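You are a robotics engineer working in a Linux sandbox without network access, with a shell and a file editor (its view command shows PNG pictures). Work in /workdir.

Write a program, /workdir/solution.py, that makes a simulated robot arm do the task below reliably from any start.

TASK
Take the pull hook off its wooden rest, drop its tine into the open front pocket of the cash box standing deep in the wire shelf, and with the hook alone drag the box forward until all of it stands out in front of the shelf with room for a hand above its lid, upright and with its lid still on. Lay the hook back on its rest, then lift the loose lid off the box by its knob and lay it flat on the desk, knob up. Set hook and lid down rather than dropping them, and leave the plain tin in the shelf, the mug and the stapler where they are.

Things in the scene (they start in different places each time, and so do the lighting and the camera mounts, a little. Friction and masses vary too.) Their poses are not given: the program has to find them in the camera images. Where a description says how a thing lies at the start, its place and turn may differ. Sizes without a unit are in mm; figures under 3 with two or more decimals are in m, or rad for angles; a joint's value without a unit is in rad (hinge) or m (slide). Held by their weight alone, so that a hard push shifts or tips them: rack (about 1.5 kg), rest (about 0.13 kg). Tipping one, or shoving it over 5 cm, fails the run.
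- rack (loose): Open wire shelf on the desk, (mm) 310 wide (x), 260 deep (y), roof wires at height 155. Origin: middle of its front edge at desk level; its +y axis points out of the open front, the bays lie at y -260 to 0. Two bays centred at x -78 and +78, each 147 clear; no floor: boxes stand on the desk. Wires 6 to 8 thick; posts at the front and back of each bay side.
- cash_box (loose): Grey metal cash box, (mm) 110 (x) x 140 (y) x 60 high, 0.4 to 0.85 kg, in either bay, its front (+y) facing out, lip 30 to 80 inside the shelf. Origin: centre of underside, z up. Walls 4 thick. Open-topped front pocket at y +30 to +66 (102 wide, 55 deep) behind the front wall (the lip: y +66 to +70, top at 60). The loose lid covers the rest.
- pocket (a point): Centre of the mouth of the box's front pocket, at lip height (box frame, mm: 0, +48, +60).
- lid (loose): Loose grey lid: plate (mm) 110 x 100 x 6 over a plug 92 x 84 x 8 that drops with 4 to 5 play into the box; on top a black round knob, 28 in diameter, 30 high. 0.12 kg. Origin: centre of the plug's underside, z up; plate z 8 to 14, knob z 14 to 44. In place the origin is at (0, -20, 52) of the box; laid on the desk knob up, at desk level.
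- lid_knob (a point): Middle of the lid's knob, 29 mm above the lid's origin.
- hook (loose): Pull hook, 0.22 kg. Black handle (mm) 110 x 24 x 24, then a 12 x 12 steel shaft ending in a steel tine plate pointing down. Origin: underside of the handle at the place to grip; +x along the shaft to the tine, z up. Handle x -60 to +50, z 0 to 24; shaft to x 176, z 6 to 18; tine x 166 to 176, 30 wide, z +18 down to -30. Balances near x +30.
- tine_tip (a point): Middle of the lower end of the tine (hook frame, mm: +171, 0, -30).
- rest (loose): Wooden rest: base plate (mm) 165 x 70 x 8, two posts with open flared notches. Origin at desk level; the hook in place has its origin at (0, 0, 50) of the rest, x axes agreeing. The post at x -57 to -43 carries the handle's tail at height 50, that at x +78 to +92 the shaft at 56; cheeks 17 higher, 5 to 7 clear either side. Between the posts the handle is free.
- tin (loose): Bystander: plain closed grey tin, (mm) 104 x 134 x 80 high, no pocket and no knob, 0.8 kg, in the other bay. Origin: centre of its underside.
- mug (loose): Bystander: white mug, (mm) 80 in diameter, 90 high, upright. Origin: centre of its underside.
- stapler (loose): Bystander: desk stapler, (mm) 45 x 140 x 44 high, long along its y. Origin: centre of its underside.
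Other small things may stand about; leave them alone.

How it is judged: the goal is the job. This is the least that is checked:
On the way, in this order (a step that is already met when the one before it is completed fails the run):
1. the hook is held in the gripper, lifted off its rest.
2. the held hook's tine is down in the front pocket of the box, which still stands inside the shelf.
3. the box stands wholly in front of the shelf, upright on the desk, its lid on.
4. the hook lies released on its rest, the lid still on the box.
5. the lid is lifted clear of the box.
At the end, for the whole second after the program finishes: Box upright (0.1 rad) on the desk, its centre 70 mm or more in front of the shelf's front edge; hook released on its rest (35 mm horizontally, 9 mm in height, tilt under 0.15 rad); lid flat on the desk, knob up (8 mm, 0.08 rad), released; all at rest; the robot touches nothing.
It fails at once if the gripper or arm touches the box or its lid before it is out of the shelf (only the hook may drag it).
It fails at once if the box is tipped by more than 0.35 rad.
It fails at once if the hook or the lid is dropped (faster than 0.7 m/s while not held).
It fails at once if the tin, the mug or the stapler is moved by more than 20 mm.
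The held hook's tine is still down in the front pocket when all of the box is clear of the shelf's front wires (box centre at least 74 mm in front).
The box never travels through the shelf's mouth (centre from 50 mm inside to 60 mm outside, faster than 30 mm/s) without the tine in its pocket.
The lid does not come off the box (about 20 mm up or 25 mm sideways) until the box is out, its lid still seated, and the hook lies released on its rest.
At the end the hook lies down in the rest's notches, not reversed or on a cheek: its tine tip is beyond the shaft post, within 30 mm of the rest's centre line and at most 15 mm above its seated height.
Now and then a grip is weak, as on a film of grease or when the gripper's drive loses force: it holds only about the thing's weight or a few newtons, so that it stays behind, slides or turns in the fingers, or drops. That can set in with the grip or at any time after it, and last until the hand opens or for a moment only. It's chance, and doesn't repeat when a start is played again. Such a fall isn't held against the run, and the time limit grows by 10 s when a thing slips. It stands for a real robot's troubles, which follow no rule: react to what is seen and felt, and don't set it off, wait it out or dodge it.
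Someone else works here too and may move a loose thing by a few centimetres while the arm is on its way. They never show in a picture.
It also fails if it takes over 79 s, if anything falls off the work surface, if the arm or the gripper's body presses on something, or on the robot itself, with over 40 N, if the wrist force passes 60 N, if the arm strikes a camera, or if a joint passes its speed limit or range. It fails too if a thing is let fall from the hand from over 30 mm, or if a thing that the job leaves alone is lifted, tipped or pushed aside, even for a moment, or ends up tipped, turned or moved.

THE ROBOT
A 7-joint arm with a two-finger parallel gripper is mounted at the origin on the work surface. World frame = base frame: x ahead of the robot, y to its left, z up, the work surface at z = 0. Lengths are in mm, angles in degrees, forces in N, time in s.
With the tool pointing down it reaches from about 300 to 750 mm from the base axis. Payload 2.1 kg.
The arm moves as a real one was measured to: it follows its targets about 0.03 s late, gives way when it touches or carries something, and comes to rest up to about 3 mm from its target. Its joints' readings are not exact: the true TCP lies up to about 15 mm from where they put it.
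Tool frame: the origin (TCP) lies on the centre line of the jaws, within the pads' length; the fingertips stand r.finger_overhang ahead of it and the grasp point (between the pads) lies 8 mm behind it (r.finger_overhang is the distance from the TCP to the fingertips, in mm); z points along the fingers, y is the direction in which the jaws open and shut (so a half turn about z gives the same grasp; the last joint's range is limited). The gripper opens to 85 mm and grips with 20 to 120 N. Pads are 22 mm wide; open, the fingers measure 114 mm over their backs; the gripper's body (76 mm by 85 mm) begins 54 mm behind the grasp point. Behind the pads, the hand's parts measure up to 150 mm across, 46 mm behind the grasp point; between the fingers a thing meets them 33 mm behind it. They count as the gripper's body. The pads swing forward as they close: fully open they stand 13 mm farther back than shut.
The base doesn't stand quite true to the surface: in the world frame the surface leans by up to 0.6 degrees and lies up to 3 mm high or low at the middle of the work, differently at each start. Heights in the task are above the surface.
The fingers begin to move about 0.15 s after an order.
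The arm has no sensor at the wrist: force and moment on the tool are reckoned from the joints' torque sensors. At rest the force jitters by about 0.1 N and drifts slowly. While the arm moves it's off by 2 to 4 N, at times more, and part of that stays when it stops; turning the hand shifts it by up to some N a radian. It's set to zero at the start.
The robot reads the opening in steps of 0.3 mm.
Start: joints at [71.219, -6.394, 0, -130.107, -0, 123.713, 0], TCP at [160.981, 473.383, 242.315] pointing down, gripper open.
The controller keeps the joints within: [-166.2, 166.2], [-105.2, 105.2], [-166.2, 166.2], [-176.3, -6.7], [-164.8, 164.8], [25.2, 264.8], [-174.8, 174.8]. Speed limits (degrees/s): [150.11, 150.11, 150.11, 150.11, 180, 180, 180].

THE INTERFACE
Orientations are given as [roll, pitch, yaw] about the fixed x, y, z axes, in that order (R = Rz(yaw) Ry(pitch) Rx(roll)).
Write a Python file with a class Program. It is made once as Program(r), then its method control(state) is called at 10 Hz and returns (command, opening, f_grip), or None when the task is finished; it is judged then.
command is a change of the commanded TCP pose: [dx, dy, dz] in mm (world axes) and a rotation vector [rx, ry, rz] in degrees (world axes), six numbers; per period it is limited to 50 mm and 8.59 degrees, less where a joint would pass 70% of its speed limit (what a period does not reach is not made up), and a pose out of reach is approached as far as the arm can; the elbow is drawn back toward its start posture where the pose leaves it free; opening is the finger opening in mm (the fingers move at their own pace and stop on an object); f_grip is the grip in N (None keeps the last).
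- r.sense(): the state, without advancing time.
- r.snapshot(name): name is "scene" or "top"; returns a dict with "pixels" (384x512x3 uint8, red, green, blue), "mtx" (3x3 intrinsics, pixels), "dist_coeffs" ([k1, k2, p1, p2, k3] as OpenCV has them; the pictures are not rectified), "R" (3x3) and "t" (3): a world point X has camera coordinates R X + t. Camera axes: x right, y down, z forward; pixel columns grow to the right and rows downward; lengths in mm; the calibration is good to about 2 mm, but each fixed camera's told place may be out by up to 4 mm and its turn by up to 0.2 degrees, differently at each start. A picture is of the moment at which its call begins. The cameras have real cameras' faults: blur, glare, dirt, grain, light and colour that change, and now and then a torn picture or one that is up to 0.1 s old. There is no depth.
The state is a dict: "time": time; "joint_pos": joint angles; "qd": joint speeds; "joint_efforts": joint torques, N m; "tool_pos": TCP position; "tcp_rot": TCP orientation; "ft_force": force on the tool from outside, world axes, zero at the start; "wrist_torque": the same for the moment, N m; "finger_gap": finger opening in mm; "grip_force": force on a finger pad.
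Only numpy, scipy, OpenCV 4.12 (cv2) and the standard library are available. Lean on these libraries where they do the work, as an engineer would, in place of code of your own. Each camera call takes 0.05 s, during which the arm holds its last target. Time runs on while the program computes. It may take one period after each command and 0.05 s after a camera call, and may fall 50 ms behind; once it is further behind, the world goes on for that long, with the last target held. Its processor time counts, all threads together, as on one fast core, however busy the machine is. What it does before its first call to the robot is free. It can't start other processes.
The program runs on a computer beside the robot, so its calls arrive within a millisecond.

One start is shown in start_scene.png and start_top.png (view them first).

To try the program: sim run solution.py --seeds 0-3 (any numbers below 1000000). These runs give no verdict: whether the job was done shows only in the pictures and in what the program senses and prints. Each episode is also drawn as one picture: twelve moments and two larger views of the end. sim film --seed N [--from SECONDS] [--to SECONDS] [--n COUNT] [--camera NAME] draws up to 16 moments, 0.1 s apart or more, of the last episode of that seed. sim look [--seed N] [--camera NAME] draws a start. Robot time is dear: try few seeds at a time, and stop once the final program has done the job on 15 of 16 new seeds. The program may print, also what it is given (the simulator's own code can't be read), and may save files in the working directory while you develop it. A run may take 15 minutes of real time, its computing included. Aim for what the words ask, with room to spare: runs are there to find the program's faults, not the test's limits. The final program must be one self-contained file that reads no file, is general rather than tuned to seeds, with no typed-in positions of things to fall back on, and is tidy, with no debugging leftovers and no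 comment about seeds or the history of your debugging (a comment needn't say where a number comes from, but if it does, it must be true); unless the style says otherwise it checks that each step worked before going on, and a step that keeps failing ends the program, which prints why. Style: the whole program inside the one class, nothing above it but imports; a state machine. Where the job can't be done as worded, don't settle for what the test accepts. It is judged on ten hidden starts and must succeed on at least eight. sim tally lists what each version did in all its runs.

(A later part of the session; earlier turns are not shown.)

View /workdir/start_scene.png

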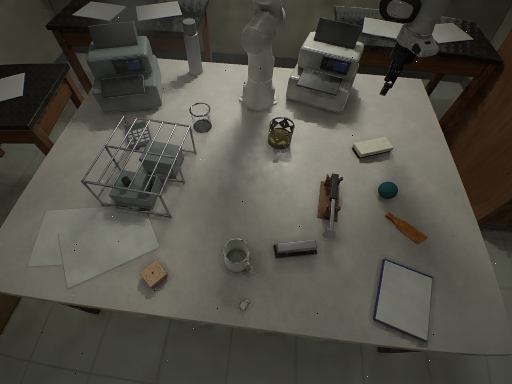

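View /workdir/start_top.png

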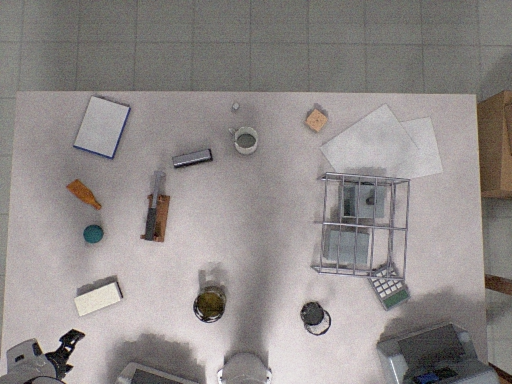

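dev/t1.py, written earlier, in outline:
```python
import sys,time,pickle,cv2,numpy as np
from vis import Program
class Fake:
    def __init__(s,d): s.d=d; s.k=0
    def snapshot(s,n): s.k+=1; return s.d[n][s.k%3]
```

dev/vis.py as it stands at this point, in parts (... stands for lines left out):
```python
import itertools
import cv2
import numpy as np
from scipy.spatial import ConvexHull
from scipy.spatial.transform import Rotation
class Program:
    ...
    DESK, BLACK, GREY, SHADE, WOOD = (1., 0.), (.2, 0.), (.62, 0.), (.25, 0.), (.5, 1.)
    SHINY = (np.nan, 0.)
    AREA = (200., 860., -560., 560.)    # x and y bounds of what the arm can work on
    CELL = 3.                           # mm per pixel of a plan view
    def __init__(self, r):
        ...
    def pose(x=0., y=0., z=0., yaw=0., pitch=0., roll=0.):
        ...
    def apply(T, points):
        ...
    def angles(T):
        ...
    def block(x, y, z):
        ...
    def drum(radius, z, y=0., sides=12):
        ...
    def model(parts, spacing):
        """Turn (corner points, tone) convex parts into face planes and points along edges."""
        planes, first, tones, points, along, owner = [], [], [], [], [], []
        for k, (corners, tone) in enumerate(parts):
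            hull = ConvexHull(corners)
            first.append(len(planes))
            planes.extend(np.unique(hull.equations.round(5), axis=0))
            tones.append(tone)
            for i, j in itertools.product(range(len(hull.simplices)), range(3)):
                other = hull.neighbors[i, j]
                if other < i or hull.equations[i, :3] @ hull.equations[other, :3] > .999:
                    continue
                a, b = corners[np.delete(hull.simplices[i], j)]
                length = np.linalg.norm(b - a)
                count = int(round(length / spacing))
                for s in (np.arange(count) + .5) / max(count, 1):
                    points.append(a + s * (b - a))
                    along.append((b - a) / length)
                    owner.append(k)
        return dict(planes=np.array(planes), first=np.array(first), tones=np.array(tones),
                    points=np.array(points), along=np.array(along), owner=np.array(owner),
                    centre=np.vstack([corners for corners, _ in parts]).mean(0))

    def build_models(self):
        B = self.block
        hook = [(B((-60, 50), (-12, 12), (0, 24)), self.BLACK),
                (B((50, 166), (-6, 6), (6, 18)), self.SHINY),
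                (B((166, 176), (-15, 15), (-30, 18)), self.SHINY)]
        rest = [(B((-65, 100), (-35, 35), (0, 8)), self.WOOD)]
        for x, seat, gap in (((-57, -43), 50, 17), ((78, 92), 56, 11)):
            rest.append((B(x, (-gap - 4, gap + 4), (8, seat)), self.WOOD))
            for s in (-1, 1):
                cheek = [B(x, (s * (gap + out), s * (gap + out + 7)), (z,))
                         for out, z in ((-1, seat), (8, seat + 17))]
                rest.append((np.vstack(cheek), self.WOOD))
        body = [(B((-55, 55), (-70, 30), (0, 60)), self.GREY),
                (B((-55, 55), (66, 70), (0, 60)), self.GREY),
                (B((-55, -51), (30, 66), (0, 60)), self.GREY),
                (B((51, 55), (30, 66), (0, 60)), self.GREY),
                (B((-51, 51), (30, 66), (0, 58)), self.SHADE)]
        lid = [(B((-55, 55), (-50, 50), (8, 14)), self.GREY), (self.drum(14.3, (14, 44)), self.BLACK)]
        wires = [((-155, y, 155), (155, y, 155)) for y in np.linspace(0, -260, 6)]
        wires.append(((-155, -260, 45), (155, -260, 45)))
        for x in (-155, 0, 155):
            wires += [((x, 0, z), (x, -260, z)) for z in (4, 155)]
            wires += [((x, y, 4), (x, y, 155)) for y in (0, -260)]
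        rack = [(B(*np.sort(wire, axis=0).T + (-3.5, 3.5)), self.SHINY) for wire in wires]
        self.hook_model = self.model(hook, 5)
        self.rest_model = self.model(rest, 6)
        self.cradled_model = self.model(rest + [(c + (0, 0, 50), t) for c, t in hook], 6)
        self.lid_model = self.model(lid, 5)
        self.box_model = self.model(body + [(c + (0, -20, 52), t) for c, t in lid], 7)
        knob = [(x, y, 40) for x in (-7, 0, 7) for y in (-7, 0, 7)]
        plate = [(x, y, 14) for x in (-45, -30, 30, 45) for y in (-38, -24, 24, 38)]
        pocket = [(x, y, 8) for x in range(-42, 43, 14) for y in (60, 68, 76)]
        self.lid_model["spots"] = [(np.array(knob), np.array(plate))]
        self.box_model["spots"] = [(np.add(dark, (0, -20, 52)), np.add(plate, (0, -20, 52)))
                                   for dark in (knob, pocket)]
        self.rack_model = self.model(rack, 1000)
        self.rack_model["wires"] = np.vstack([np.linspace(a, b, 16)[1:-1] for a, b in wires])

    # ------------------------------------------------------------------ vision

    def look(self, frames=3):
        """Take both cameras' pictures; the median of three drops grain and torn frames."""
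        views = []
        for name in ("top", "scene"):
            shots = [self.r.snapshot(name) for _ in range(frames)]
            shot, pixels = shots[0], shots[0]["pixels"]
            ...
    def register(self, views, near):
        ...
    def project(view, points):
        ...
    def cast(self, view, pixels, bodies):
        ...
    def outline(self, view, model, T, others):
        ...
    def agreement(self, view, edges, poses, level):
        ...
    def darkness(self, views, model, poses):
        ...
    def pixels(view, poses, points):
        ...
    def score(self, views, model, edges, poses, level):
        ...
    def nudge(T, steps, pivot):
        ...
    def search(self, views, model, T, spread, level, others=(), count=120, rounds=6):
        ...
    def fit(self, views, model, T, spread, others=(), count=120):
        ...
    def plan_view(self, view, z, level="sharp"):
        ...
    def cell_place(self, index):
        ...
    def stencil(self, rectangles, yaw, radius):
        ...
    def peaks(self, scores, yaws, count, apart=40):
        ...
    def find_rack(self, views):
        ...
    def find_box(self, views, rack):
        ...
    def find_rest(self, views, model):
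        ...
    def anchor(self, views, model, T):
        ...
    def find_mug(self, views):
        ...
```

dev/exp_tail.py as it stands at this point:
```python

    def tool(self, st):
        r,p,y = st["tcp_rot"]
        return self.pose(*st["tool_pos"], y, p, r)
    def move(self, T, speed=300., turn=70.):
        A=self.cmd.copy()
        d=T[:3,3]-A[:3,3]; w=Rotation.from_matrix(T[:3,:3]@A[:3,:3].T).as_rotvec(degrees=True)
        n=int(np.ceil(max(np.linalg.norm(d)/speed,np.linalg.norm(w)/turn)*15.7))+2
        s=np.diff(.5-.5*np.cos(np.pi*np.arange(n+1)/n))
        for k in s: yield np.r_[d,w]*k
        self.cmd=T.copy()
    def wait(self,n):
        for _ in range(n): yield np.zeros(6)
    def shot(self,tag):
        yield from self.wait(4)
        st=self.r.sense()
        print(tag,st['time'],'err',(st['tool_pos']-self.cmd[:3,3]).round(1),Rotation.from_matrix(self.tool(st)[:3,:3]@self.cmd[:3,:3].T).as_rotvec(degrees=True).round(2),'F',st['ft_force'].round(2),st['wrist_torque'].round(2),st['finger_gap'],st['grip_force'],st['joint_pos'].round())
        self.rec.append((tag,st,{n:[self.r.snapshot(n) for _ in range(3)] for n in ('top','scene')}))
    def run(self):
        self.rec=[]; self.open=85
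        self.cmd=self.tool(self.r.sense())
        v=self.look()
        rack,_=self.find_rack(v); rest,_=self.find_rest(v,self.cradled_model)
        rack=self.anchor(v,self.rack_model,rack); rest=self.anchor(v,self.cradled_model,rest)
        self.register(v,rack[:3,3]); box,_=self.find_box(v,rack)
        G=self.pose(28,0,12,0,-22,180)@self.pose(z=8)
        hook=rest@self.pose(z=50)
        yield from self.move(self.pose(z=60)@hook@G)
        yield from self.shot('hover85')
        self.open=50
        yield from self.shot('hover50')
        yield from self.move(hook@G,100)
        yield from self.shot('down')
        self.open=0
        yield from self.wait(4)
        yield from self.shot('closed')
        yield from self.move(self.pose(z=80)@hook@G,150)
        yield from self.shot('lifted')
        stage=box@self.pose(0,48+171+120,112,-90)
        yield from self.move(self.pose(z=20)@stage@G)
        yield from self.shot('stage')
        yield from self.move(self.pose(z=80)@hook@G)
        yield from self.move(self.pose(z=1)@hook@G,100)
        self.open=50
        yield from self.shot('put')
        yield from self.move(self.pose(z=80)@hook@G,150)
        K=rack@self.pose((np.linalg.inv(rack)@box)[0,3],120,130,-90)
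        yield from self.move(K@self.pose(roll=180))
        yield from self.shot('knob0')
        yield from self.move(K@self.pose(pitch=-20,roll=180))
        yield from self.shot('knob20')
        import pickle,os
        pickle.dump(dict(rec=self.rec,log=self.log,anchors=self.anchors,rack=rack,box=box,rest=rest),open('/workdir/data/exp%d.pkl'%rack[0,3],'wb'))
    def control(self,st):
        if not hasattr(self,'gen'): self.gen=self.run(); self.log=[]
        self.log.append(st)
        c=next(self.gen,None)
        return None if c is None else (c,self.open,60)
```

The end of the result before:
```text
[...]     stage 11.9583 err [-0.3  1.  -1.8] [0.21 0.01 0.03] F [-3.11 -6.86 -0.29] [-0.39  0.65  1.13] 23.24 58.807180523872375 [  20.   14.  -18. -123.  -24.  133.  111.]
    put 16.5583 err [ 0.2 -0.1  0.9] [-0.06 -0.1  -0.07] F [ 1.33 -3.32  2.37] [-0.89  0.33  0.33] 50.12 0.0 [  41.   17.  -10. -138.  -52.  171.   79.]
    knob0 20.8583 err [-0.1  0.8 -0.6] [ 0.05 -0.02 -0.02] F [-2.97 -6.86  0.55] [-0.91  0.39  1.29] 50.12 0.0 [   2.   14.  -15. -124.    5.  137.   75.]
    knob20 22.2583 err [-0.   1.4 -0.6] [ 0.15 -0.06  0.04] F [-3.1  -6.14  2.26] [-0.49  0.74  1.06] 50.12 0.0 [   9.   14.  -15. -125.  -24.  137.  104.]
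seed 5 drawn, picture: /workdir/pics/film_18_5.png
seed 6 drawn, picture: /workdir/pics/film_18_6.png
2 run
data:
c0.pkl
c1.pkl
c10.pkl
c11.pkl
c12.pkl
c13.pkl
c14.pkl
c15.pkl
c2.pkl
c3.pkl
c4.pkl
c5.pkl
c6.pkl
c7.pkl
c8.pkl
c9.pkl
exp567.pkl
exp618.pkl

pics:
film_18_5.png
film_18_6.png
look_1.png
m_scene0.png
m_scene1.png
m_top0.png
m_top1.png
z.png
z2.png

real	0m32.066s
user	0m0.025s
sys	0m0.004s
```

```bash
cd /workdir/dev; cat > t3.py <<'E'
from t1 import *
d=pickle.load(open('../data/exp567.pkl','rb'))
cols=[]
for tag,st,sn in d['rec']:
    if tag in('closed','put','hover85'): continue
    p=Program(Fake(sn)); v=p.look()
    cols.append([draw(p,w,[],st['tool_pos'],h=40,k=4) for w in v])
cv2.imwrite('../pics/z.png',np.vstack([np.hstack([c[i] for c in cols]) for i in (0,1)]))
L=d['log']
for s in L[30:125]: print('%.1f'%s['time'],s['tool_pos'].round(1),s['ft_force'].round(1),s['wrist_torque'].round(2),round(s['finger_gap'],1),round(s['grip_force'],1))
E
python3 t3.py
```

View /workdir/pics/z.png

View /workdir/pics/film_18_5.png

```text
4.0 [457.1 299.  114.6] [ 0.8 -2.4  0.1] [-0.69  0.23 -0.11] 51.2 0.0
4.5 [457.1 299.  114.6] [ 0.8 -2.   0.8] [-0.51  0.2  -0.13] 50.1 0.0
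4.5 [456.8 298.6 113. ] [ 1.5 -2.9  1.5] [-0.74 -0.05 -0.24] 50.1 0.0
4.7 [456.2 298.6 108.4] [ 2.  -0.7  1.6] [ 0.05 -0.22 -0.32] 50.1 0.0
4.8 [455.8 298.9 101.9] [ 1.1 -0.9  1.8] [ 0.01  0.07 -0.19] 50.1 0.0
4.8 [456.2 298.7  94.8] [ 1.4 -0.7  1.3] [-0.   -0.02 -0.23] 50.1 0.0
5.0 [456.5 298.2  87.2] [ 0.9 -1.3  2.5] [ 0.01  0.18 -0.14] 50.1 0.0
5.0 [456.3 298.3  79.2] [1.6 0.1 2.1] [ 0.45 -0.1  -0.28] 50.1 0.0
5.2 [456.2 298.6  71.6] [ 2.  -1.4  3.2] [ 0.07 -0.21 -0.33] 50.1 0.0
5.2 [456.4 298.6  65. ] [ 2.7 -1.5  2. ] [-0.1  -0.42 -0.43] 50.1 0.0
5.3 [456.6 298.6  59.8] [ 2.2 -2.2  1.1] [-0.47 -0.26 -0.36] 50.1 0.0
5.5 [456.7 298.7  56.2] [ 2.8 -2.5 -0.4] [-0.79 -0.46 -0.44] 50.1 0.0
5.5 [456.8 298.9  54.7] [ 2.7 -3.2  0.6] [-0.89 -0.41 -0.44] 50.1 0.0
5.7 [457.1 298.9  54.8] [ 2.1 -3.9  0.3] [-1.19 -0.23 -0.34] 50.1 0.0
5.8 [457.3 298.9  55. ] [ 2.8 -3.6  0.8] [-1.   -0.46 -0.45] 50.1 0.0
5.8 [457.4 298.9  55.1] [ 2.2 -4.   1.2] [-1.07 -0.25 -0.34] 50.1 0.0
6.0 [457.5 298.9  55.3] [ 2.1 -2.6  1.1] [-0.62 -0.24 -0.35] 50.1 0.0
6.3 [457.7 298.9  55.4] [ 2.6 -2.3  1.3] [-0.47 -0.38 -0.42] 50.1 0.0
6.5 [457.7 299.1  55.4] [ 2.4 -1.1  1.1] [-0.09 -0.3  -0.37] 44.2 0.0
6.5 [457.7 299.4  55.4] [ 1.9 -1.2  1.6] [-0.15 -0.21 -0.29] 29.1 0.1
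6.7 [457.8 299.6  55.7] [ 1.1 -3.   5.6] [-0.83 -0.59 -0.41] 23.2 60.0
6.8 [457.9 299.7  55.7] [ 3.2 -2.6  0.9] [-0.76 -0.57 -0.45] 23.2 59.3
6.8 [457.9 299.7  55.7] [ 3.1 -2.6  0.7] [-0.8  -0.54 -0.42] 23.2 59.3
7.0 [457.9 299.7  55.7] [ 3.1 -2.4  0.7] [-0.74 -0.52 -0.42] 23.2 59.3
7.0 [457.9 299.7  55.7] [ 2.8 -2.5  0.5] [-0.78 -0.44 -0.37] 23.2 59.3
7.5 [457.9 299.7  55.8] [ 1.4 -3.3  0.5] [-1.01 -0.12 -0.35] 23.2 59.3
7.5 [458.1 299.7  56.7] [ 1.9 -1.6 -3.5] [-0.57  0.06 -0.31] 23.2 58.9
7.7 [458.5 299.7  62.8] [ 1.9 -2.1 -4.3] [-0.84  0.1  -0.29] 23.2 58.9
7.8 [458.6 300.4  73.6] [ 1.1 -1.6 -2.8] [-0.61  0.31 -0.15] 23.2 58.9
7.8 [458.6 300.2  85.2] [ 1.1 -3.6 -4.2] [-1.49  0.3  -0.17] 23.2 58.9
8.0 [458.6 299.8  96.1] [ 0.9  0.3 -3.6] [-0.03  0.38 -0.13] 23.2 58.9
8.1 [458.6 299.8 107.1] [ 1.9 -2.1 -2.7] [-0.71  0.08 -0.29] 23.2 58.9
8.2 [458.5 299.9 117.6] [ 2.6 -0.8 -1.6] [-0.16 -0.18 -0.39] 23.2 58.9
8.2 [458.3 299.8 125.9] [ 1.9 -0.  -2.4] [-0.08  0.02 -0.3 ] 23.2 58.9
8.3 [458.1 299.6 131.3] [ 2.5 -1.5 -1.7] [-0.44 -0.17 -0.41] 23.2 58.9
8.4 [457.9 299.5 133.6] [ 2.3 -0.9 -3. ] [-0.44 -0.12 -0.38] 23.2 58.9
8.6 [457.7 299.4 133.5] [ 2.9 -0.5 -2.6] [-0.2  -0.28 -0.46] 23.2 58.9
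8.7 [457.4 299.2 133.2] [ 2.8 -1.  -2.4] [-0.27 -0.26 -0.46] 23.2 58.9
8.8 [457.3 299.2 133.2] [ 2.5 -1.  -2.1] [-0.28 -0.16 -0.38] 23.2 58.9
8.8 [457.3 299.3 133.1] [ 2.  -1.5 -1.8] [-0.37 -0.   -0.32] 23.2 58.9
9.2 [457.5 298.8 133. ] [ 2.1 -0.8 -0.6] [-0.   -0.07 -0.35] 23.2 58.9
9.3 [458.2 295.9 132.5] [ 2.3 -0.8 -0.8] [ 0.   -0.11 -0.37] 23.2 58.9
9.4 [459.6 290.7 132.4] [ 2.  -0.3 -2.1] [ 0.   -0.   -0.31] 23.2 58.9
9.6 [461.  283.1 132.6] [ 0.7  0.4 -2.3] [ 0.13  0.37 -0.12] 23.2 58.8
9.7 [462.8 273.2 132.8] [ 2.3  1.3 -1.6] [ 0.64 -0.16 -0.36] 23.2 58.8
9.8 [465.4 261.  132.8] [ 2.  -0.6 -1.3] [ 0.13 -0.11 -0.36] 23.2 58.8
9.8 [468.2 247.2 132.8] [ 1.5 -0.4 -0.5] [ 0.34  0.03 -0.26] 23.2 58.8
9.9 [471.  231.7 132.8] [ 2.3  0.2 -3.1] [ 0.2  -0.14 -0.35] 23.2 58.9
10.1 [473.9 214.6 132.7] [ 1.8  0.2 -1.5] [ 0.49 -0.16 -0.3 ] 23.2 58.9
10.2 [477.9 196.4 133. ] [ 2.4 -1.7 -2.2] [-0.18 -0.34 -0.53] 23.2 58.9
10.2 [481.8 177.6 133.5] [ 0.9 -0.8 -2.4] [ 0.16  0.15 -0.23] 23.2 58.9
10.3 [485.2 158.3 134.4] [ 2.2  0.3 -1.9] [ 0.61 -0.41 -0.27] 23.2 58.9
10.4 [488.9 138.8 135.1] [ 1.5  0.8 -1.9] [ 0.79 -0.22 -0.1 ] 23.2 58.9
10.6 [493.  119.6 134.9] [ 2.6 -1.4 -1.7] [ 0.15 -0.69 -0.46] 23.2 58.9
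10.7 [497.  100.8 134.7] [ 2.9 -0.9 -1.6] [ 0.33 -0.87 -0.38] 23.2 58.9
10.8 [500.8  82.6 134.9] [ 1.5 -1.1 -1.7] [ 0.31 -0.45 -0.27] 23.2 58.9
10.8 [504.4  65.4 135.2] [ 3.  -1.9 -0.1] [ 0.11 -1.23 -0.44] 23.2 58.9
10.9 [507.8  49.4 135.2] [ 3.3 -1.1 -2.5] [ 0.31 -1.02 -0.25] 23.2 58.9
11.1 [511.   35.  135.2] [ 3.7 -1.4 -1. ] [ 0.26 -1.42 -0.26] 23.2 58.9
11.2 [513.8  22.3 135.3] [ 3.3 -1.6 -2.4] [ 0.19 -1.15 -0.24] 23.2 58.9
11.2 [516.1  11.5 135.4] [ 3.7 -2.3 -0.8] [-0.03 -1.56 -0.3 ] 23.2 58.9
11.3 [518.1   2.9 135.5] [ 4.  -1.3 -3.9] [ 0.36 -1.18 -0.09] 23.2 58.9
11.4 [519.7  -3.7 135.5] [ 3.4 -2.8 -1. ] [-0.23 -1.49 -0.34] 23.2 58.9
11.6 [520.8  -8.1 135.6] [ 4.5 -1.8 -0.8] [ 0.15 -1.89 -0.09] 23.2 58.9
11.7 [521.3  -9.8 135.6] [ 2.8 -1.4 -0.9] [ 0.27 -1.27 -0.09] 23.2 58.9
11.8 [521.2  -9.2 135.5] [ 0.9 -2.7 -1.5] [-0.21 -0.67 -0.39] 23.2 58.9
11.8 [521.   -8.4 135.2] [ 1.1 -2.6 -1.9] [-0.23 -0.65 -0.42] 23.2 58.9
11.9 [521.   -8.5 135.1] [ 1.7 -2.7 -2.5] [-0.19 -0.77 -0.37] 23.2 58.9
12.1 [521.1  -8.6 135. ] [ 2.3 -2.6 -1.7] [-0.18 -1.05 -0.34] 23.2 58.9
12.4 [521.2  -7.9 135. ] [ 3.9 -3.8 -2.9] [-0.48 -1.4  -0.45] 23.2 58.9
12.6 [521.4  -5.2 134.9] [ 2.  -4.4 -1.6] [-0.67 -0.91 -0.55] 23.2 58.9
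12.7 [520.8   0.7 134.9] [ 4.3 -4.5 -2. ] [-0.76 -1.56 -0.59] 23.2 59.0
12.8 [519.1   8.5 134.9] [ 1.9 -4.  -2.1] [-0.56 -0.78 -0.57] 23.2 59.0
12.8 [516.9  18.  135. ] [ 4.8 -4.4 -2.4] [-0.64 -1.62 -0.6 ] 23.2 59.0
12.9 [514.6  30.2 134.9] [ 3.8 -5.  -1.7] [-0.87 -1.35 -0.75] 23.2 59.0
13.1 [511.7  44.5 134.8] [ 3.1 -2.5 -2.5] [-0.11 -0.96 -0.42] 23.2 59.0
13.2 [508.4  60.  134.7] [ 3.1 -4.7 -1.8] [-0.84 -1.01 -0.81] 23.2 59.0
13.2 [504.8  76.6 134.7] [ 3.8 -4.4 -2.4] [-0.72 -1.11 -0.81] 23.2 59.0
13.3 [501.   94.5 134.6] [ 2.7 -4.1 -1.2] [-0.63 -0.83 -0.75] 23.2 59.0
13.4 [496.9 113.3 134.4] [ 4.  -3.4 -2.8] [-0.54 -0.96 -0.78] 23.2 59.0
13.6 [492.8 132.5 134.3] [ 3.6 -3.1 -1.1] [-0.31 -0.98 -0.71] 23.2 59.0
13.7 [488.6 151.7 134.2] [ 2.3 -1.9 -1.7] [-0.01 -0.44 -0.45] 23.2 59.0
13.8 [484.4 170.9 134. ] [ 4.6 -3.4 -0.6] [-0.44 -1.24 -0.9 ] 23.2 59.0
13.8 [480.3 189.7 133.9] [ 3.1 -4.7 -1.5] [-1.04 -0.62 -0.86] 23.2 59.0
13.9 [476.4 207.8 133.8] [ 1.4 -2.3 -0.9] [-0.17 -0.04 -0.37] 23.2 59.0
14.1 [472.6 224.7 134.2] [ 3.  -4.1 -1.5] [-0.92 -0.47 -0.7 ] 23.2 59.0
14.2 [468.9 240.2 134.9] [ 2.8 -2.5 -2.3] [-0.59 -0.35 -0.58] 23.2 59.0
14.2 [465.8 254.4 134.8] [ 2.2 -2.1 -1.6] [-0.39 -0.15 -0.43] 23.2 59.0
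14.3 [462.9 266.7 134.1] [ 1.9 -2.8 -1.8] [-0.69 -0.01 -0.39] 23.2 59.0
14.4 [460.6 277.1 133.8] [ 1.6 -2.2 -1.8] [-0.51  0.11 -0.3 ] 23.2 59.0
14.6 [459.1 285.8 134. ] [ 1.2 -3.4 -2.3] [-1.1   0.25 -0.22] 23.2 59.0
14.7 [457.8 292.3 134. ] [ 2.1 -2.3 -2.1] [-0.71 -0.02 -0.34] 23.2 59.0
14.8 [456.9 296.4 133.7] [ 2.  -3.2 -1. ] [-0.84 -0.02 -0.32] 23.2 59.0
14.8 [456.5 298.2 133.6] [ 0.9 -1.9  0.5] [-0.18  0.35 -0.14] 23.2 59.0
14.9 [456.4 298.4 133.4] [ 0.7 -2.   0.9] [-0.15  0.43 -0.1 ] 23.2 59.0
```

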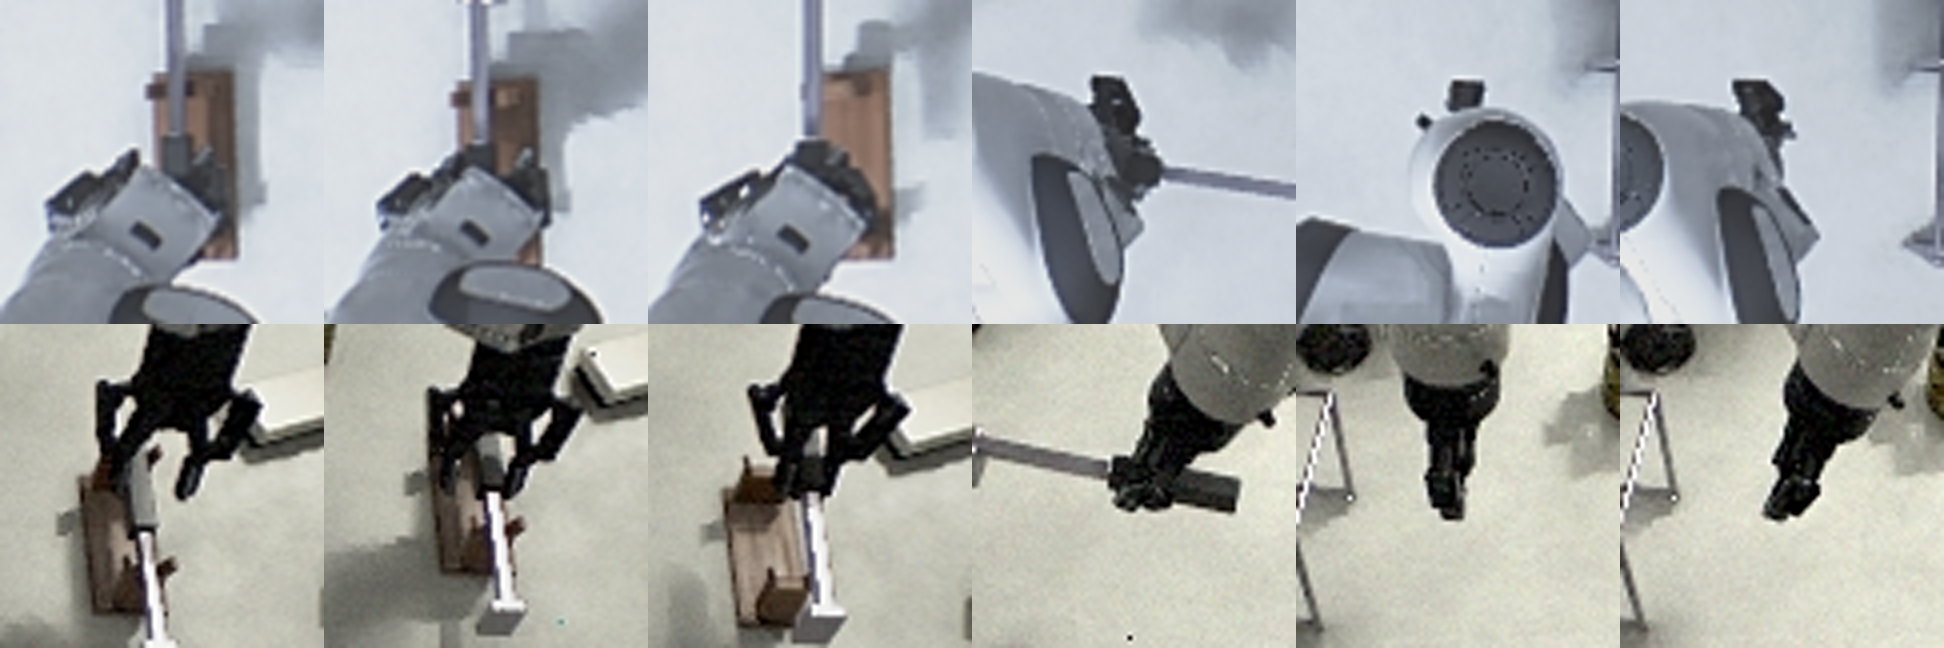

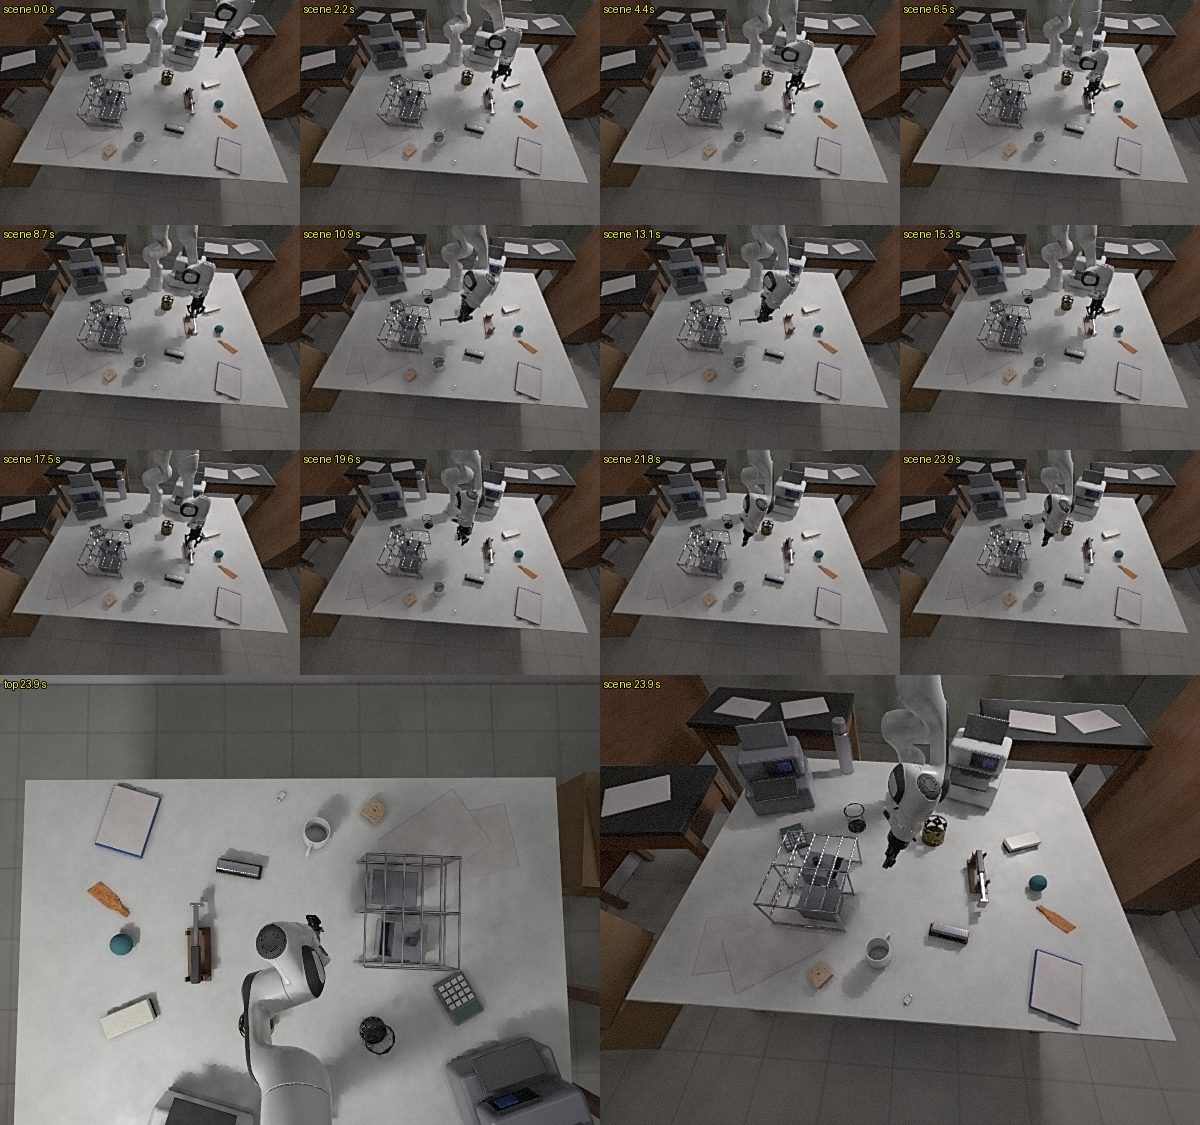

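```bash
cd /workdir/dev; python3 - <<'E'
s=open('vis.py').read()
s=s.replace('''    # ------------------------------------------------------------------ vision
''','''    def hand_model(self, gap):
        """The gripper in the tool frame, its finger linkage drawn for an opening."""
        gap = 2 * round(gap / 2)
        if gap not in self.hands:
            root, crank = np.array([13.2, -90.7]), np.array([30.6, -96.7])
            reach = gap / 2 - 5.7
            knuckle = root + (reach, np.sqrt(57.5 ** 2 - reach ** 2))
            heel, tip = knuckle + (18, -6.5), knuckle[1] + 44.5
            turn = np.arctan2(*(knuckle - root)[::-1]) - .99
            elbow = crank + 31.7 * np.array([np.cos(turn), np.sin(turn)])
            pad = [(gap / 2, tip), (gap / 2 + 8, tip), (gap / 2, tip - 37.5), (gap / 2 + 14, tip - 22),
                   (gap / 2 + 14, tip - 37.5)]
            octagon = self.drum(1, (0,), sides=8)[:, :2]
            links = [(np.array(pad), 11)]
            for a, b, radius, width in ((root, knuckle, 6, 19), (crank, elbow, 7, 11),
                                        (elbow, heel, 6, 13), (knuckle, heel, 6, 13)):
                links.append((np.vstack([a + radius * octagon, b + radius * octagon]), width))
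            parts = [(np.array([(x, side * y, z) for y, z in shape for x in (-width, width)]), self.BLACK)
                     for shape, width in links for side in (-1, 1)]
            parts.append((self.drum(38, (-162, -128)), self.BLACK))
            parts.append((np.vstack([self.block((-30, 30), (-38, 38), (-128, -92)),
                                     self.block((-18, 18), (-20, 20), (-78,))]), self.BLACK))
            self.hands[gap] = self.model(parts, 5)
        return self.hands[gap]

    def arm_bodies(self, joints):
        """Rough hulls of the arm's links, to tell what it hides from the cameras."""
        T, frames = np.eye(4), []
        for (a, d, twist), q in zip(self.LINKS, joints):
            T = T @ self.pose(a, roll=twist) @ self.pose(z=d, yaw=q)
            frames.append(T)
        return [(model, frames[k]) for k, model in self.link_models]

    # ------------------------------------------------------------------ vision
''')
s=s.replace('''        self.rack_model = self''','''        ball = np.vstack([self.drum(1, (0,), sides=8), self.drum(.62, (-.85, .85), sides=4)])
        links = ((2, (0, 0, -316), (82, 0, 0), 85), (4, (0, 0, -384), (0, 35, 0), 80),
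                 (5, (0, 0, 0), (88, 30, 0), 62), (6, (0, 0, -45), (0, 0, 75), 56),
                 (6, (0, 0, 82), (45, 45, 82), 34))
        self.link_models = [(k, self.model([(np.vstack([a + radius * ball, b + radius * ball]), self.SHINY)], 1000))
                            for k, a, b, radius in links]
        self.hands = {}
        self.rack_model = self''',1)
s=s.replace('''    AREA =''','''    LINKS = ((0, 333, 0), (0, 0, -90), (0, 316, 90), (82.5, 0, 90), (-82.5, 384, -90), (0, 0, 90), (88, 0, 90))
    AREA =''')
s=s.replace('''                if other < i or hull.equations[i, :3] @ hull.equations[other, :3] > .999:
                    continue''','''                if other < i or hull.equations[i, :3] @ hull.equations[other, :3] > .999:
                    continue''')
open('vis.py','w').write(s)
E
cat > t3.py <<'E'
from t1 import *
for f in (618,567):
  d=pickle.load(open(f'../data/exp{f}.pkl','rb'))
  cols=[]
  for tag,st,sn in d['rec']:
    p=Program(Fake(sn)); v=p.look(); p.anchors=d['anchors']; p.register(v,st['tool_pos'])
    T=p.pose(*st['tool_pos'],*st['tcp_rot'][::-1]); arm=p.arm_bodies(st['joint_pos'])
    t0=time.process_time(); m=p.hand_model(st['finger_gap']); t1=time.process_time()
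    F,s=p.fit(v,m,T,(6,6,6,0,0,0),arm);t2=time.process_time()
    F2,s2=p.fit(v,m,F,(2,2,2,0,0,0),arm)
    print(tag,F[:3,3]-T[:3,3],F2[:3,3]-T[:3,3],'%.2f %.2f'%(s,s2),[len(p.outline(w,m,F,arm)[0]) for w in v],(np.linalg.inv(arm[-1][1])@T)[:3,3],t1-t0,t2-t1)
    if tag in('closed','put','hover50','down','knob20'): continue
    col=[]
    for w in v:
        h,k=35,7
        im=draw(p,w,[],p.apply(T,[0,0,-60]),h=h,k=k)[:480,:480].copy(); c=p.project(w,p.apply(T,[0,0,-60])).round()
        for u in p.project(w,p.apply(F2,p.outline(w,m,F2,arm)[0])):
            cv2.circle(im,tuple(map(int,((u-c+h+.5)*k-.5).round())),1,(0,0,255),-1)
        col.append(im)
    cols.append(col)
g=np.stack(np.meshgrid(np.arange(0,512,2.),np.arange(0,384,2.)),-1).reshape(-1,2)
o=[]
for w in v:
    b=p.cast(w,g,arm)[1].reshape(192,256)>=0; im=w['rgb'].copy(); im[::2,::2][b]=(0,0,255); o.append(im)
o=np.hstack(o+[np.zeros((384,1920-1024,3))])
cv2.imwrite('../pics/z.png',np.vstack([np.hstack([c[i] for c in cols]) for i in (0,1)]+[o]).clip(0,255).astype(np.uint8))
E
python3 t3.py
```

View /workdir/pics/z.png

```text
hover85 [ -8.93  -3.82 -15.25] [ -9.46  -3.26 -16.15] 0.43 0.43 [136, 250] [ -0.   -0.  269.4] 0.010781289999999943 0.06137406000000001
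hover50 [ -9.62  -3.25 -15.27] [ -9.41  -3.35 -14.97] 0.43 0.43 [151, 249] [ -0.   -0.  269.4] 0.023249929999999974 0.06363492999999987
down [ -9.16  -4.55 -14.33] [-10.03  -4.21 -16.38] 0.43 0.42 [149, 258] [ -0.   -0.  269.4] 0.02378020999999997 0.06925226000000007
closed [ -8.66  -3.29 -14.82] [ -9.38  -2.9  -16.  ] 0.36 0.36 [133, 270] [ -0.   -0.  269.4] 0.023461389999999804 0.06554764000000013
lifted [ -9.09  -2.57 -16.58] [ -9.09  -2.65 -16.29] 0.32 0.33 [142, 266] [ -0.   -0.  269.4] 0.02387538 0.07079208999999986
stage [-10.46  -1.38 -15.56] [-17.13  -5.24 -25.86] 0.28 0.27 [86, 137] [ -0.    0.  269.4] 0.023870520000000006 0.0319717500000003
put [ -8.83  -4.94 -12.91] [ -9.67  -4.24 -15.23] 0.42 0.42 [145, 257] [ -0.   -0.  269.4] 0.011546989999999813 0.06455045000000004
knob0 [-10.65  -5.86 -13.29] [-15.01  -7.64 -19.76] 0.47 0.47 [0, 146] [ -0.    0.  269.4] 0.02434322 0.05667489999999997
knob20 [-6.95 -1.87 -6.19] [-6.92 -1.76 -6.11] 0.41 0.41 [56, 150] [ -0.    0.  269.4] 0.023649730000000257 0.05679048000000009
hover85 [ -5.62  -1.45 -15.92] [ -5.63  -1.58 -16.09] 0.44 0.44 [129, 261] [ -0.   -0.  269.4] 0.023261980000000015 0.06362922000000015
hover50 [ -7.42  -0.84 -18.55] [ -7.94  -0.69 -19.02] 0.42 0.43 [149, 258] [ -0.   -0.  269.4] 0.023454979999999903 0.06311646999999976
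down [ -6.93  -2.24 -18.85] [ -7.93  -1.87 -20.02] 0.42 0.42 [143, 270] [ -0.   -0.  269.4] 0.02318952999999979 0.06470635000000025
closed [ -4.67  -2.34 -14.41] [ -4.68  -2.33 -14.39] 0.39 0.39 [126, 273] [ -0.   -0.  269.4] 0.023336129999999677 0.0644540100000004
lifted [ -4.8   -1.48 -13.63] [ -4.55  -1.68 -12.77] 0.42 0.42 [133, 281] [ -0.   -0.  269.4] 0.023452910000000493 0.06524299999999972
stage [-1.77  1.04 -3.36] [-1.79  1.07 -2.89] 0.27 0.27 [102, 133] [ -0.    0.  269.4] 0.02023473000000031 0.02955434999999973
put [ -7.77  -1.26 -19.11] [ -7.86  -1.16 -19.03] 0.40 0.40 [141, 269] [ -0.   -0.  269.4] 0.011482609999999838 0.0644023899999997
knob0 [-13.91  -1.86  -9.75] [-21.81  -3.46  -8.15] 0.45 0.46 [0, 162] [ -0.    0.  269.4] 0.019146010000000047 0.05645692999999952
knob20 [-6.19  1.27 -4.1 ] [-6.3   1.26 -4.07] 0.48 0.49 [66, 149] [ -0.    0.  269.4] 0.023294879999999907 0.058060659999999764
```

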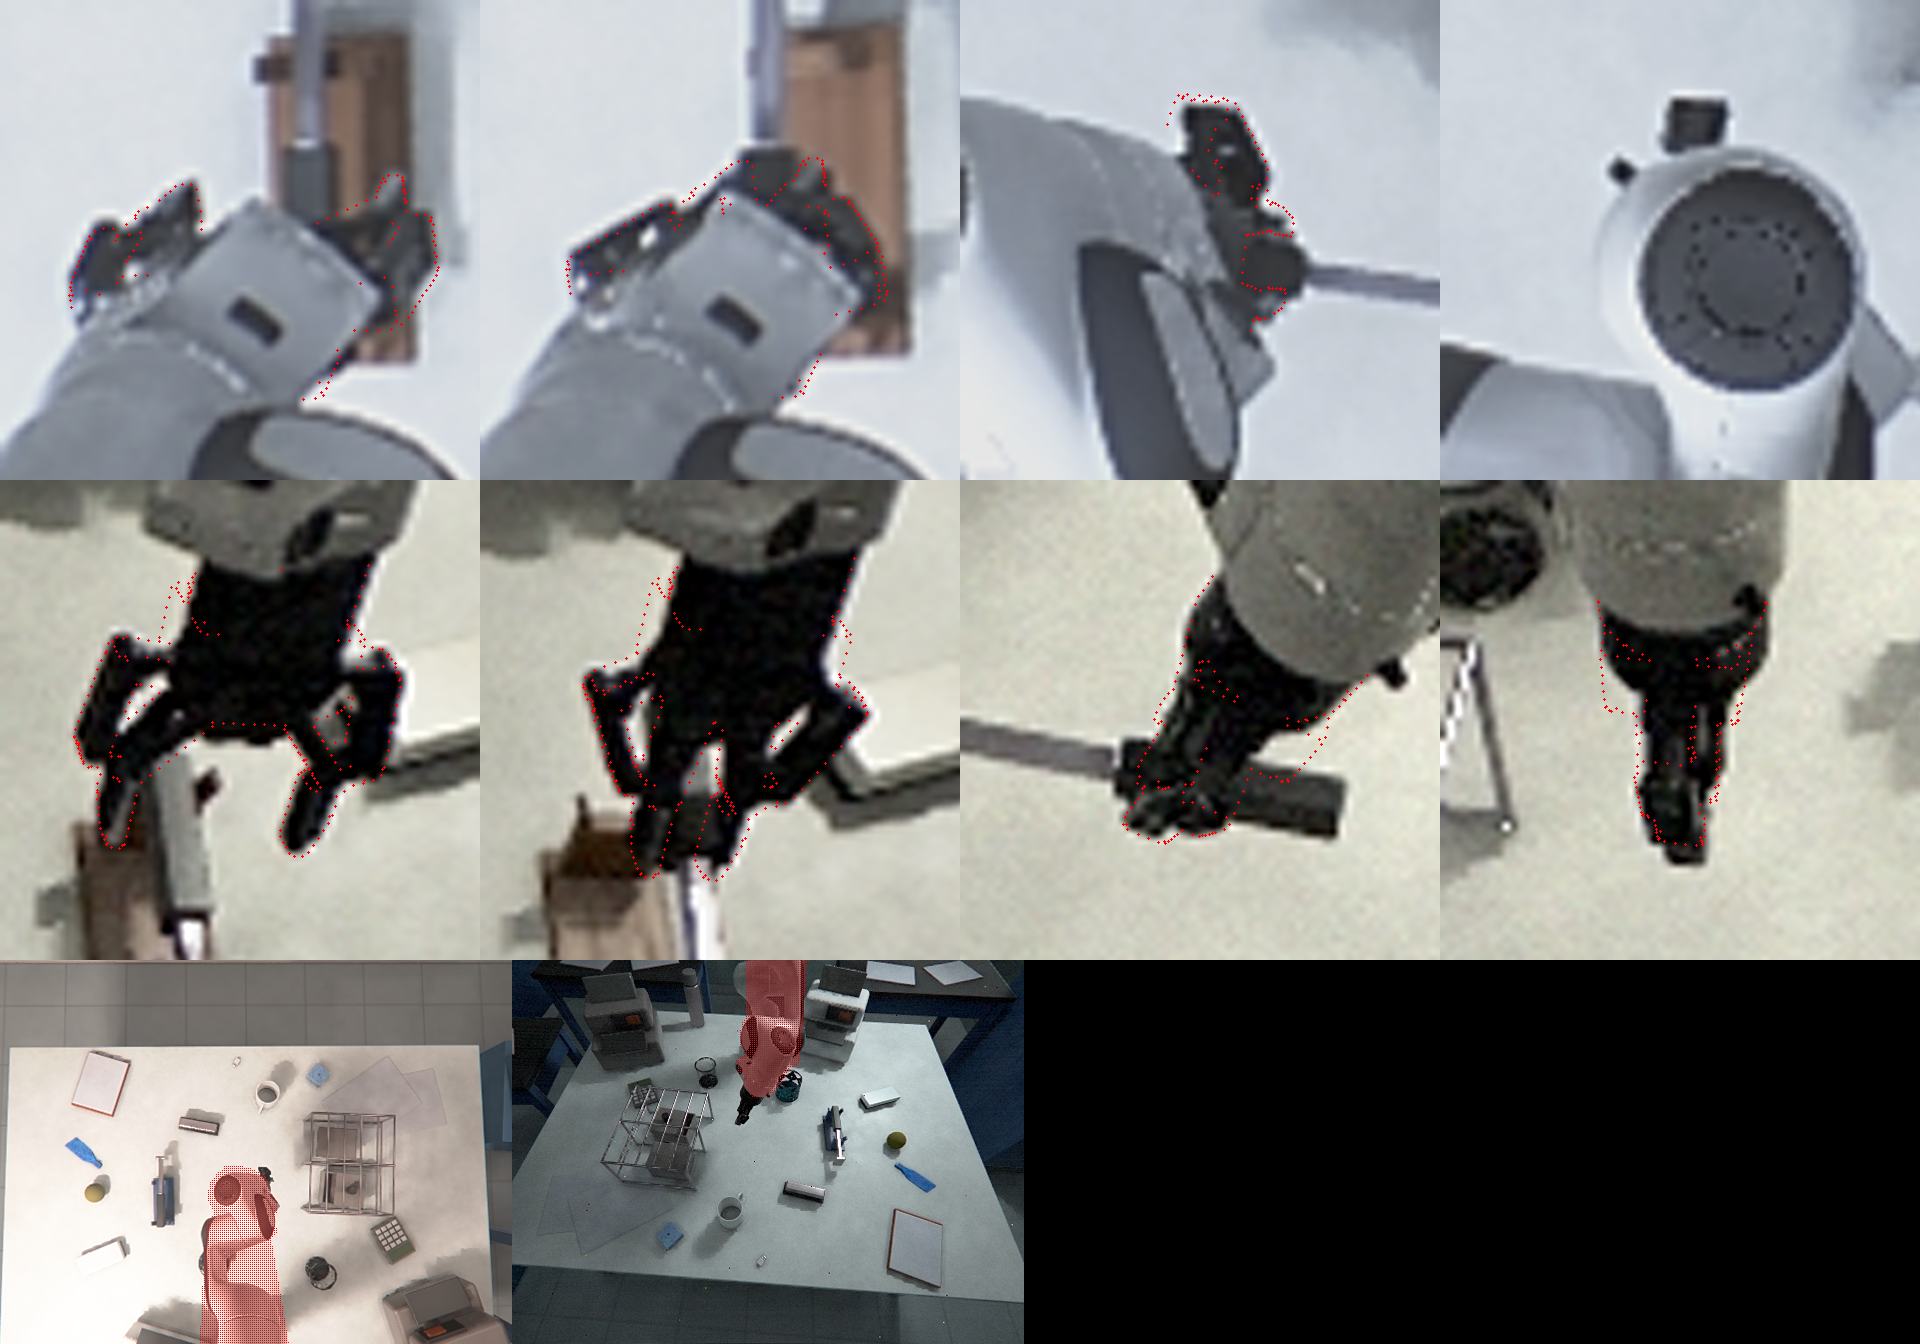

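```bash
cd /workdir/dev; python3 - <<'E'
s=open('exp_tail.py').read()
a=s.index("        G=self.pose(28"); b=s.index("        import pickle")
s=s[:a]+'''        for x,y,z,yaw,lean,gap in [(450,200,140,0,22,85),(450,200,140,0,22,50),(450,200,140,0,22,24),(520,120,120,0,35,60),(520,120,120,0,0,85),(520,120,120,-45,22,85),(520,120,120,-45,30,24),
             (520,50,120,-90,22,24),(520,50,120,-90,35,85),(520,50,120,-90,22,60),(520,-30,120,-90,0,85),(520,-30,120,-90,0,60),(520,-30,120,-90,-20,60),(430,-50,120,-90,22,24),(430,-50,120,-90,0,70),(620,-50,120,-90,22,24),(620,-50,120,-90,0,70),(600,100,120,-45,0,70)]:
            self.open=gap
            yield from self.move(self.pose(x,y,z,yaw,-lean,180),350,90)
            yield from self.shot('c')
'''+s[b:].replace('exp%d','cal%d')
open('exp_tail2.py','w').write(s)
E
cat vis.py exp_tail2.py > exp.py; cd ..; sim run dev/exp.py --seeds 3 | cut -c1-200; ls data | grep cal
```

```text
seed 3: ran (28.01 s, 0.51 s of it while the program computed)
  peaks (forces smoothed over 0.04 s; joint_speed as a share of its limit): {'wrist_N': 3.67, 'joint_speed': 0.77}
  printed:
    c 3.2417 err [-0.4 -0.3  0.1] [-0.07  0.01 -0.01] F [ 0.54 -3.08 -1.3 ] [-0.07  0.5  -0.17] 85.11999999999999 0.0 [  27.   -5.   -4. -153.  -37.  166.   57.]
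    c 4.1417 err [-0.3 -0.1  0.3] [-0.12 -0.04 -0.04] F [-1.12 -2.36 -1.66] [-0.03  0.61 -0.15] 50.12 0.0 [  25.   -5.   -2. -153.  -37.  166.   57.]
    c 5.0417 err [-0.2 -0.1  0.4] [-0.12 -0.06 -0.09] F [-1.74 -1.69 -1.38] [-0.01  0.62 -0.12] 24.08 0.0 [  24.   -5.   -1. -153.  -37.  166.   57.]
    c 6.4417 err [-6.9 11.5  3. ] [ 0.05  1.4  -0.07] F [-0.54 -2.05  0.06] [-0.02  0.71 -0.15] 59.919999999999995 0.0 [  11.    5.   -4. -142. -101.  176.  107.]
    c 8.0417 err [ 1.5 12.5  8. ] [ -1.67 -12.62  -0.51] F [ 0.33 -1.95 -1.4 ] [-0.02  0.3  -0.1 ] 85.11999999999999 0.0 [   8.    5.    6. -140.  -13.  156.   27.]
    c 9.8417 err [ 0.8 13.   8.3] [-9.41 -7.29  0.36] F [-0.8  -2.41 -1.46] [ 0.59  0.5  -0.14] 85.11999999999999 0.0 [  24.    8.   -1. -136.  -57.  141.  114.]
    c 10.9417 err [ 1.4 13.5  7.8] [-9.39 -7.28  0.23] F [-1.32 -1.96 -0.33] [ 0.69  0.57 -0.15] 24.08 0.0 [  28.    9.   -2. -136.  -67.  136.  125.]
    c 12.6417 err [ 2.  12.8  8.4] [-11.82   1.37   0.47] F [-1.16 -2.08 -2.3 ] [ 0.85 -0.13 -0.06] 24.08 0.0 [  25.   17.   -6. -121.  -34.  119.  130.]
    c 13.8417 err [ 1.8 13.4  8.3] [-11.93   1.52   0.12] F [-1.71 -2.06 -0.54] [ 0.99 -0.12 -0.09] 85.11999999999999 0.0 [  32.   23.   -8. -115.  -41.  109.  137.]
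    c 15.0417 err [ 1.5 13.2  8. ] [-11.84   1.39   0.5 ] F [-2.23 -3.67 -1.59] [ 0.76 -0.09 -0.1 ] 59.919999999999995 0.0 [  28.   17.   -9. -121.  -34.  119.  130.]
    c 16.3417 err [ 1.4 12.6  7.9] [-11.81   1.16   0.74] F [-0.99 -3.38 -1.45] [ 0.15 -0.1  -0.01] 85.11999999999999 0.0 [  12.    8.  -10. -131.  -15.  137.  103.]
    c 17.2417 err [ 1.4 13.5  7.5] [-11.75   1.17   0.92] F [-2.3  -1.87 -1.22] [ 0.23 -0.04 -0.1 ] 59.919999999999995 0.0 [  11.    8.   -9. -131.  -15.  137.  103.]
    c 18.5417 err [ 1.  13.   8.5] [-11.85   0.82   1.1 ] F [-0.19 -4.39 -2.61] [-0.41 -0.17  0.04] 59.919999999999995 0.0 [   0.    8.   -5. -131.   13.  136.   75.]
    c 20.2417 err [ 0.9 13.8  7.9] [-11.75   1.49   0.36] F [-0.7  -0.31  0.  ] [ 0.74 -0.13 -0.03] 24.08 0.0 [  10.    0.   -0. -144.  -43.  127.  131.]
    c 21.5417 err [ 1.8 12.7  8.3] [-11.96   1.23   0.87] F [-0.42 -3.16 -1.28] [ 0.19 -0.15  0.01] 69.99999999999999 0.0 [   5.   -5.   -5. -148.  -20.  140.  104.]
    c 23.3417 err [ 2.1 13.2  7.9] [-11.96   1.44   0.35] F [-0.3  -2.07 -1.51] [ 0.79 -0.16  0.01] 24.08 0.0 [  13.   27.   -6. -105.  -36.  120.  119.]
    c 24.6417 err [ 2.  12.5  8. ] [-11.96   1.22   0.87] F [-1.07 -3.04 -1.63] [ 0.2  -0.11 -0.03] 69.99999999999999 0.0 [   2.   23.   -2. -109.  -15.  130.   99.]
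    c 26.3417 err [ 1.9 13.2  7.7] [-9.39 -7.53  0.83] F [-1.15 -1.58 -2.22] [ 0.28  0.21 -0.1 ] 69.99999999999999 0.0 [  10.   18.    4. -118.  -19.  140.   72.]
seed 3 drawn, picture: /workdir/pics/film_19_3.png
1 run
cal527.pkl
```

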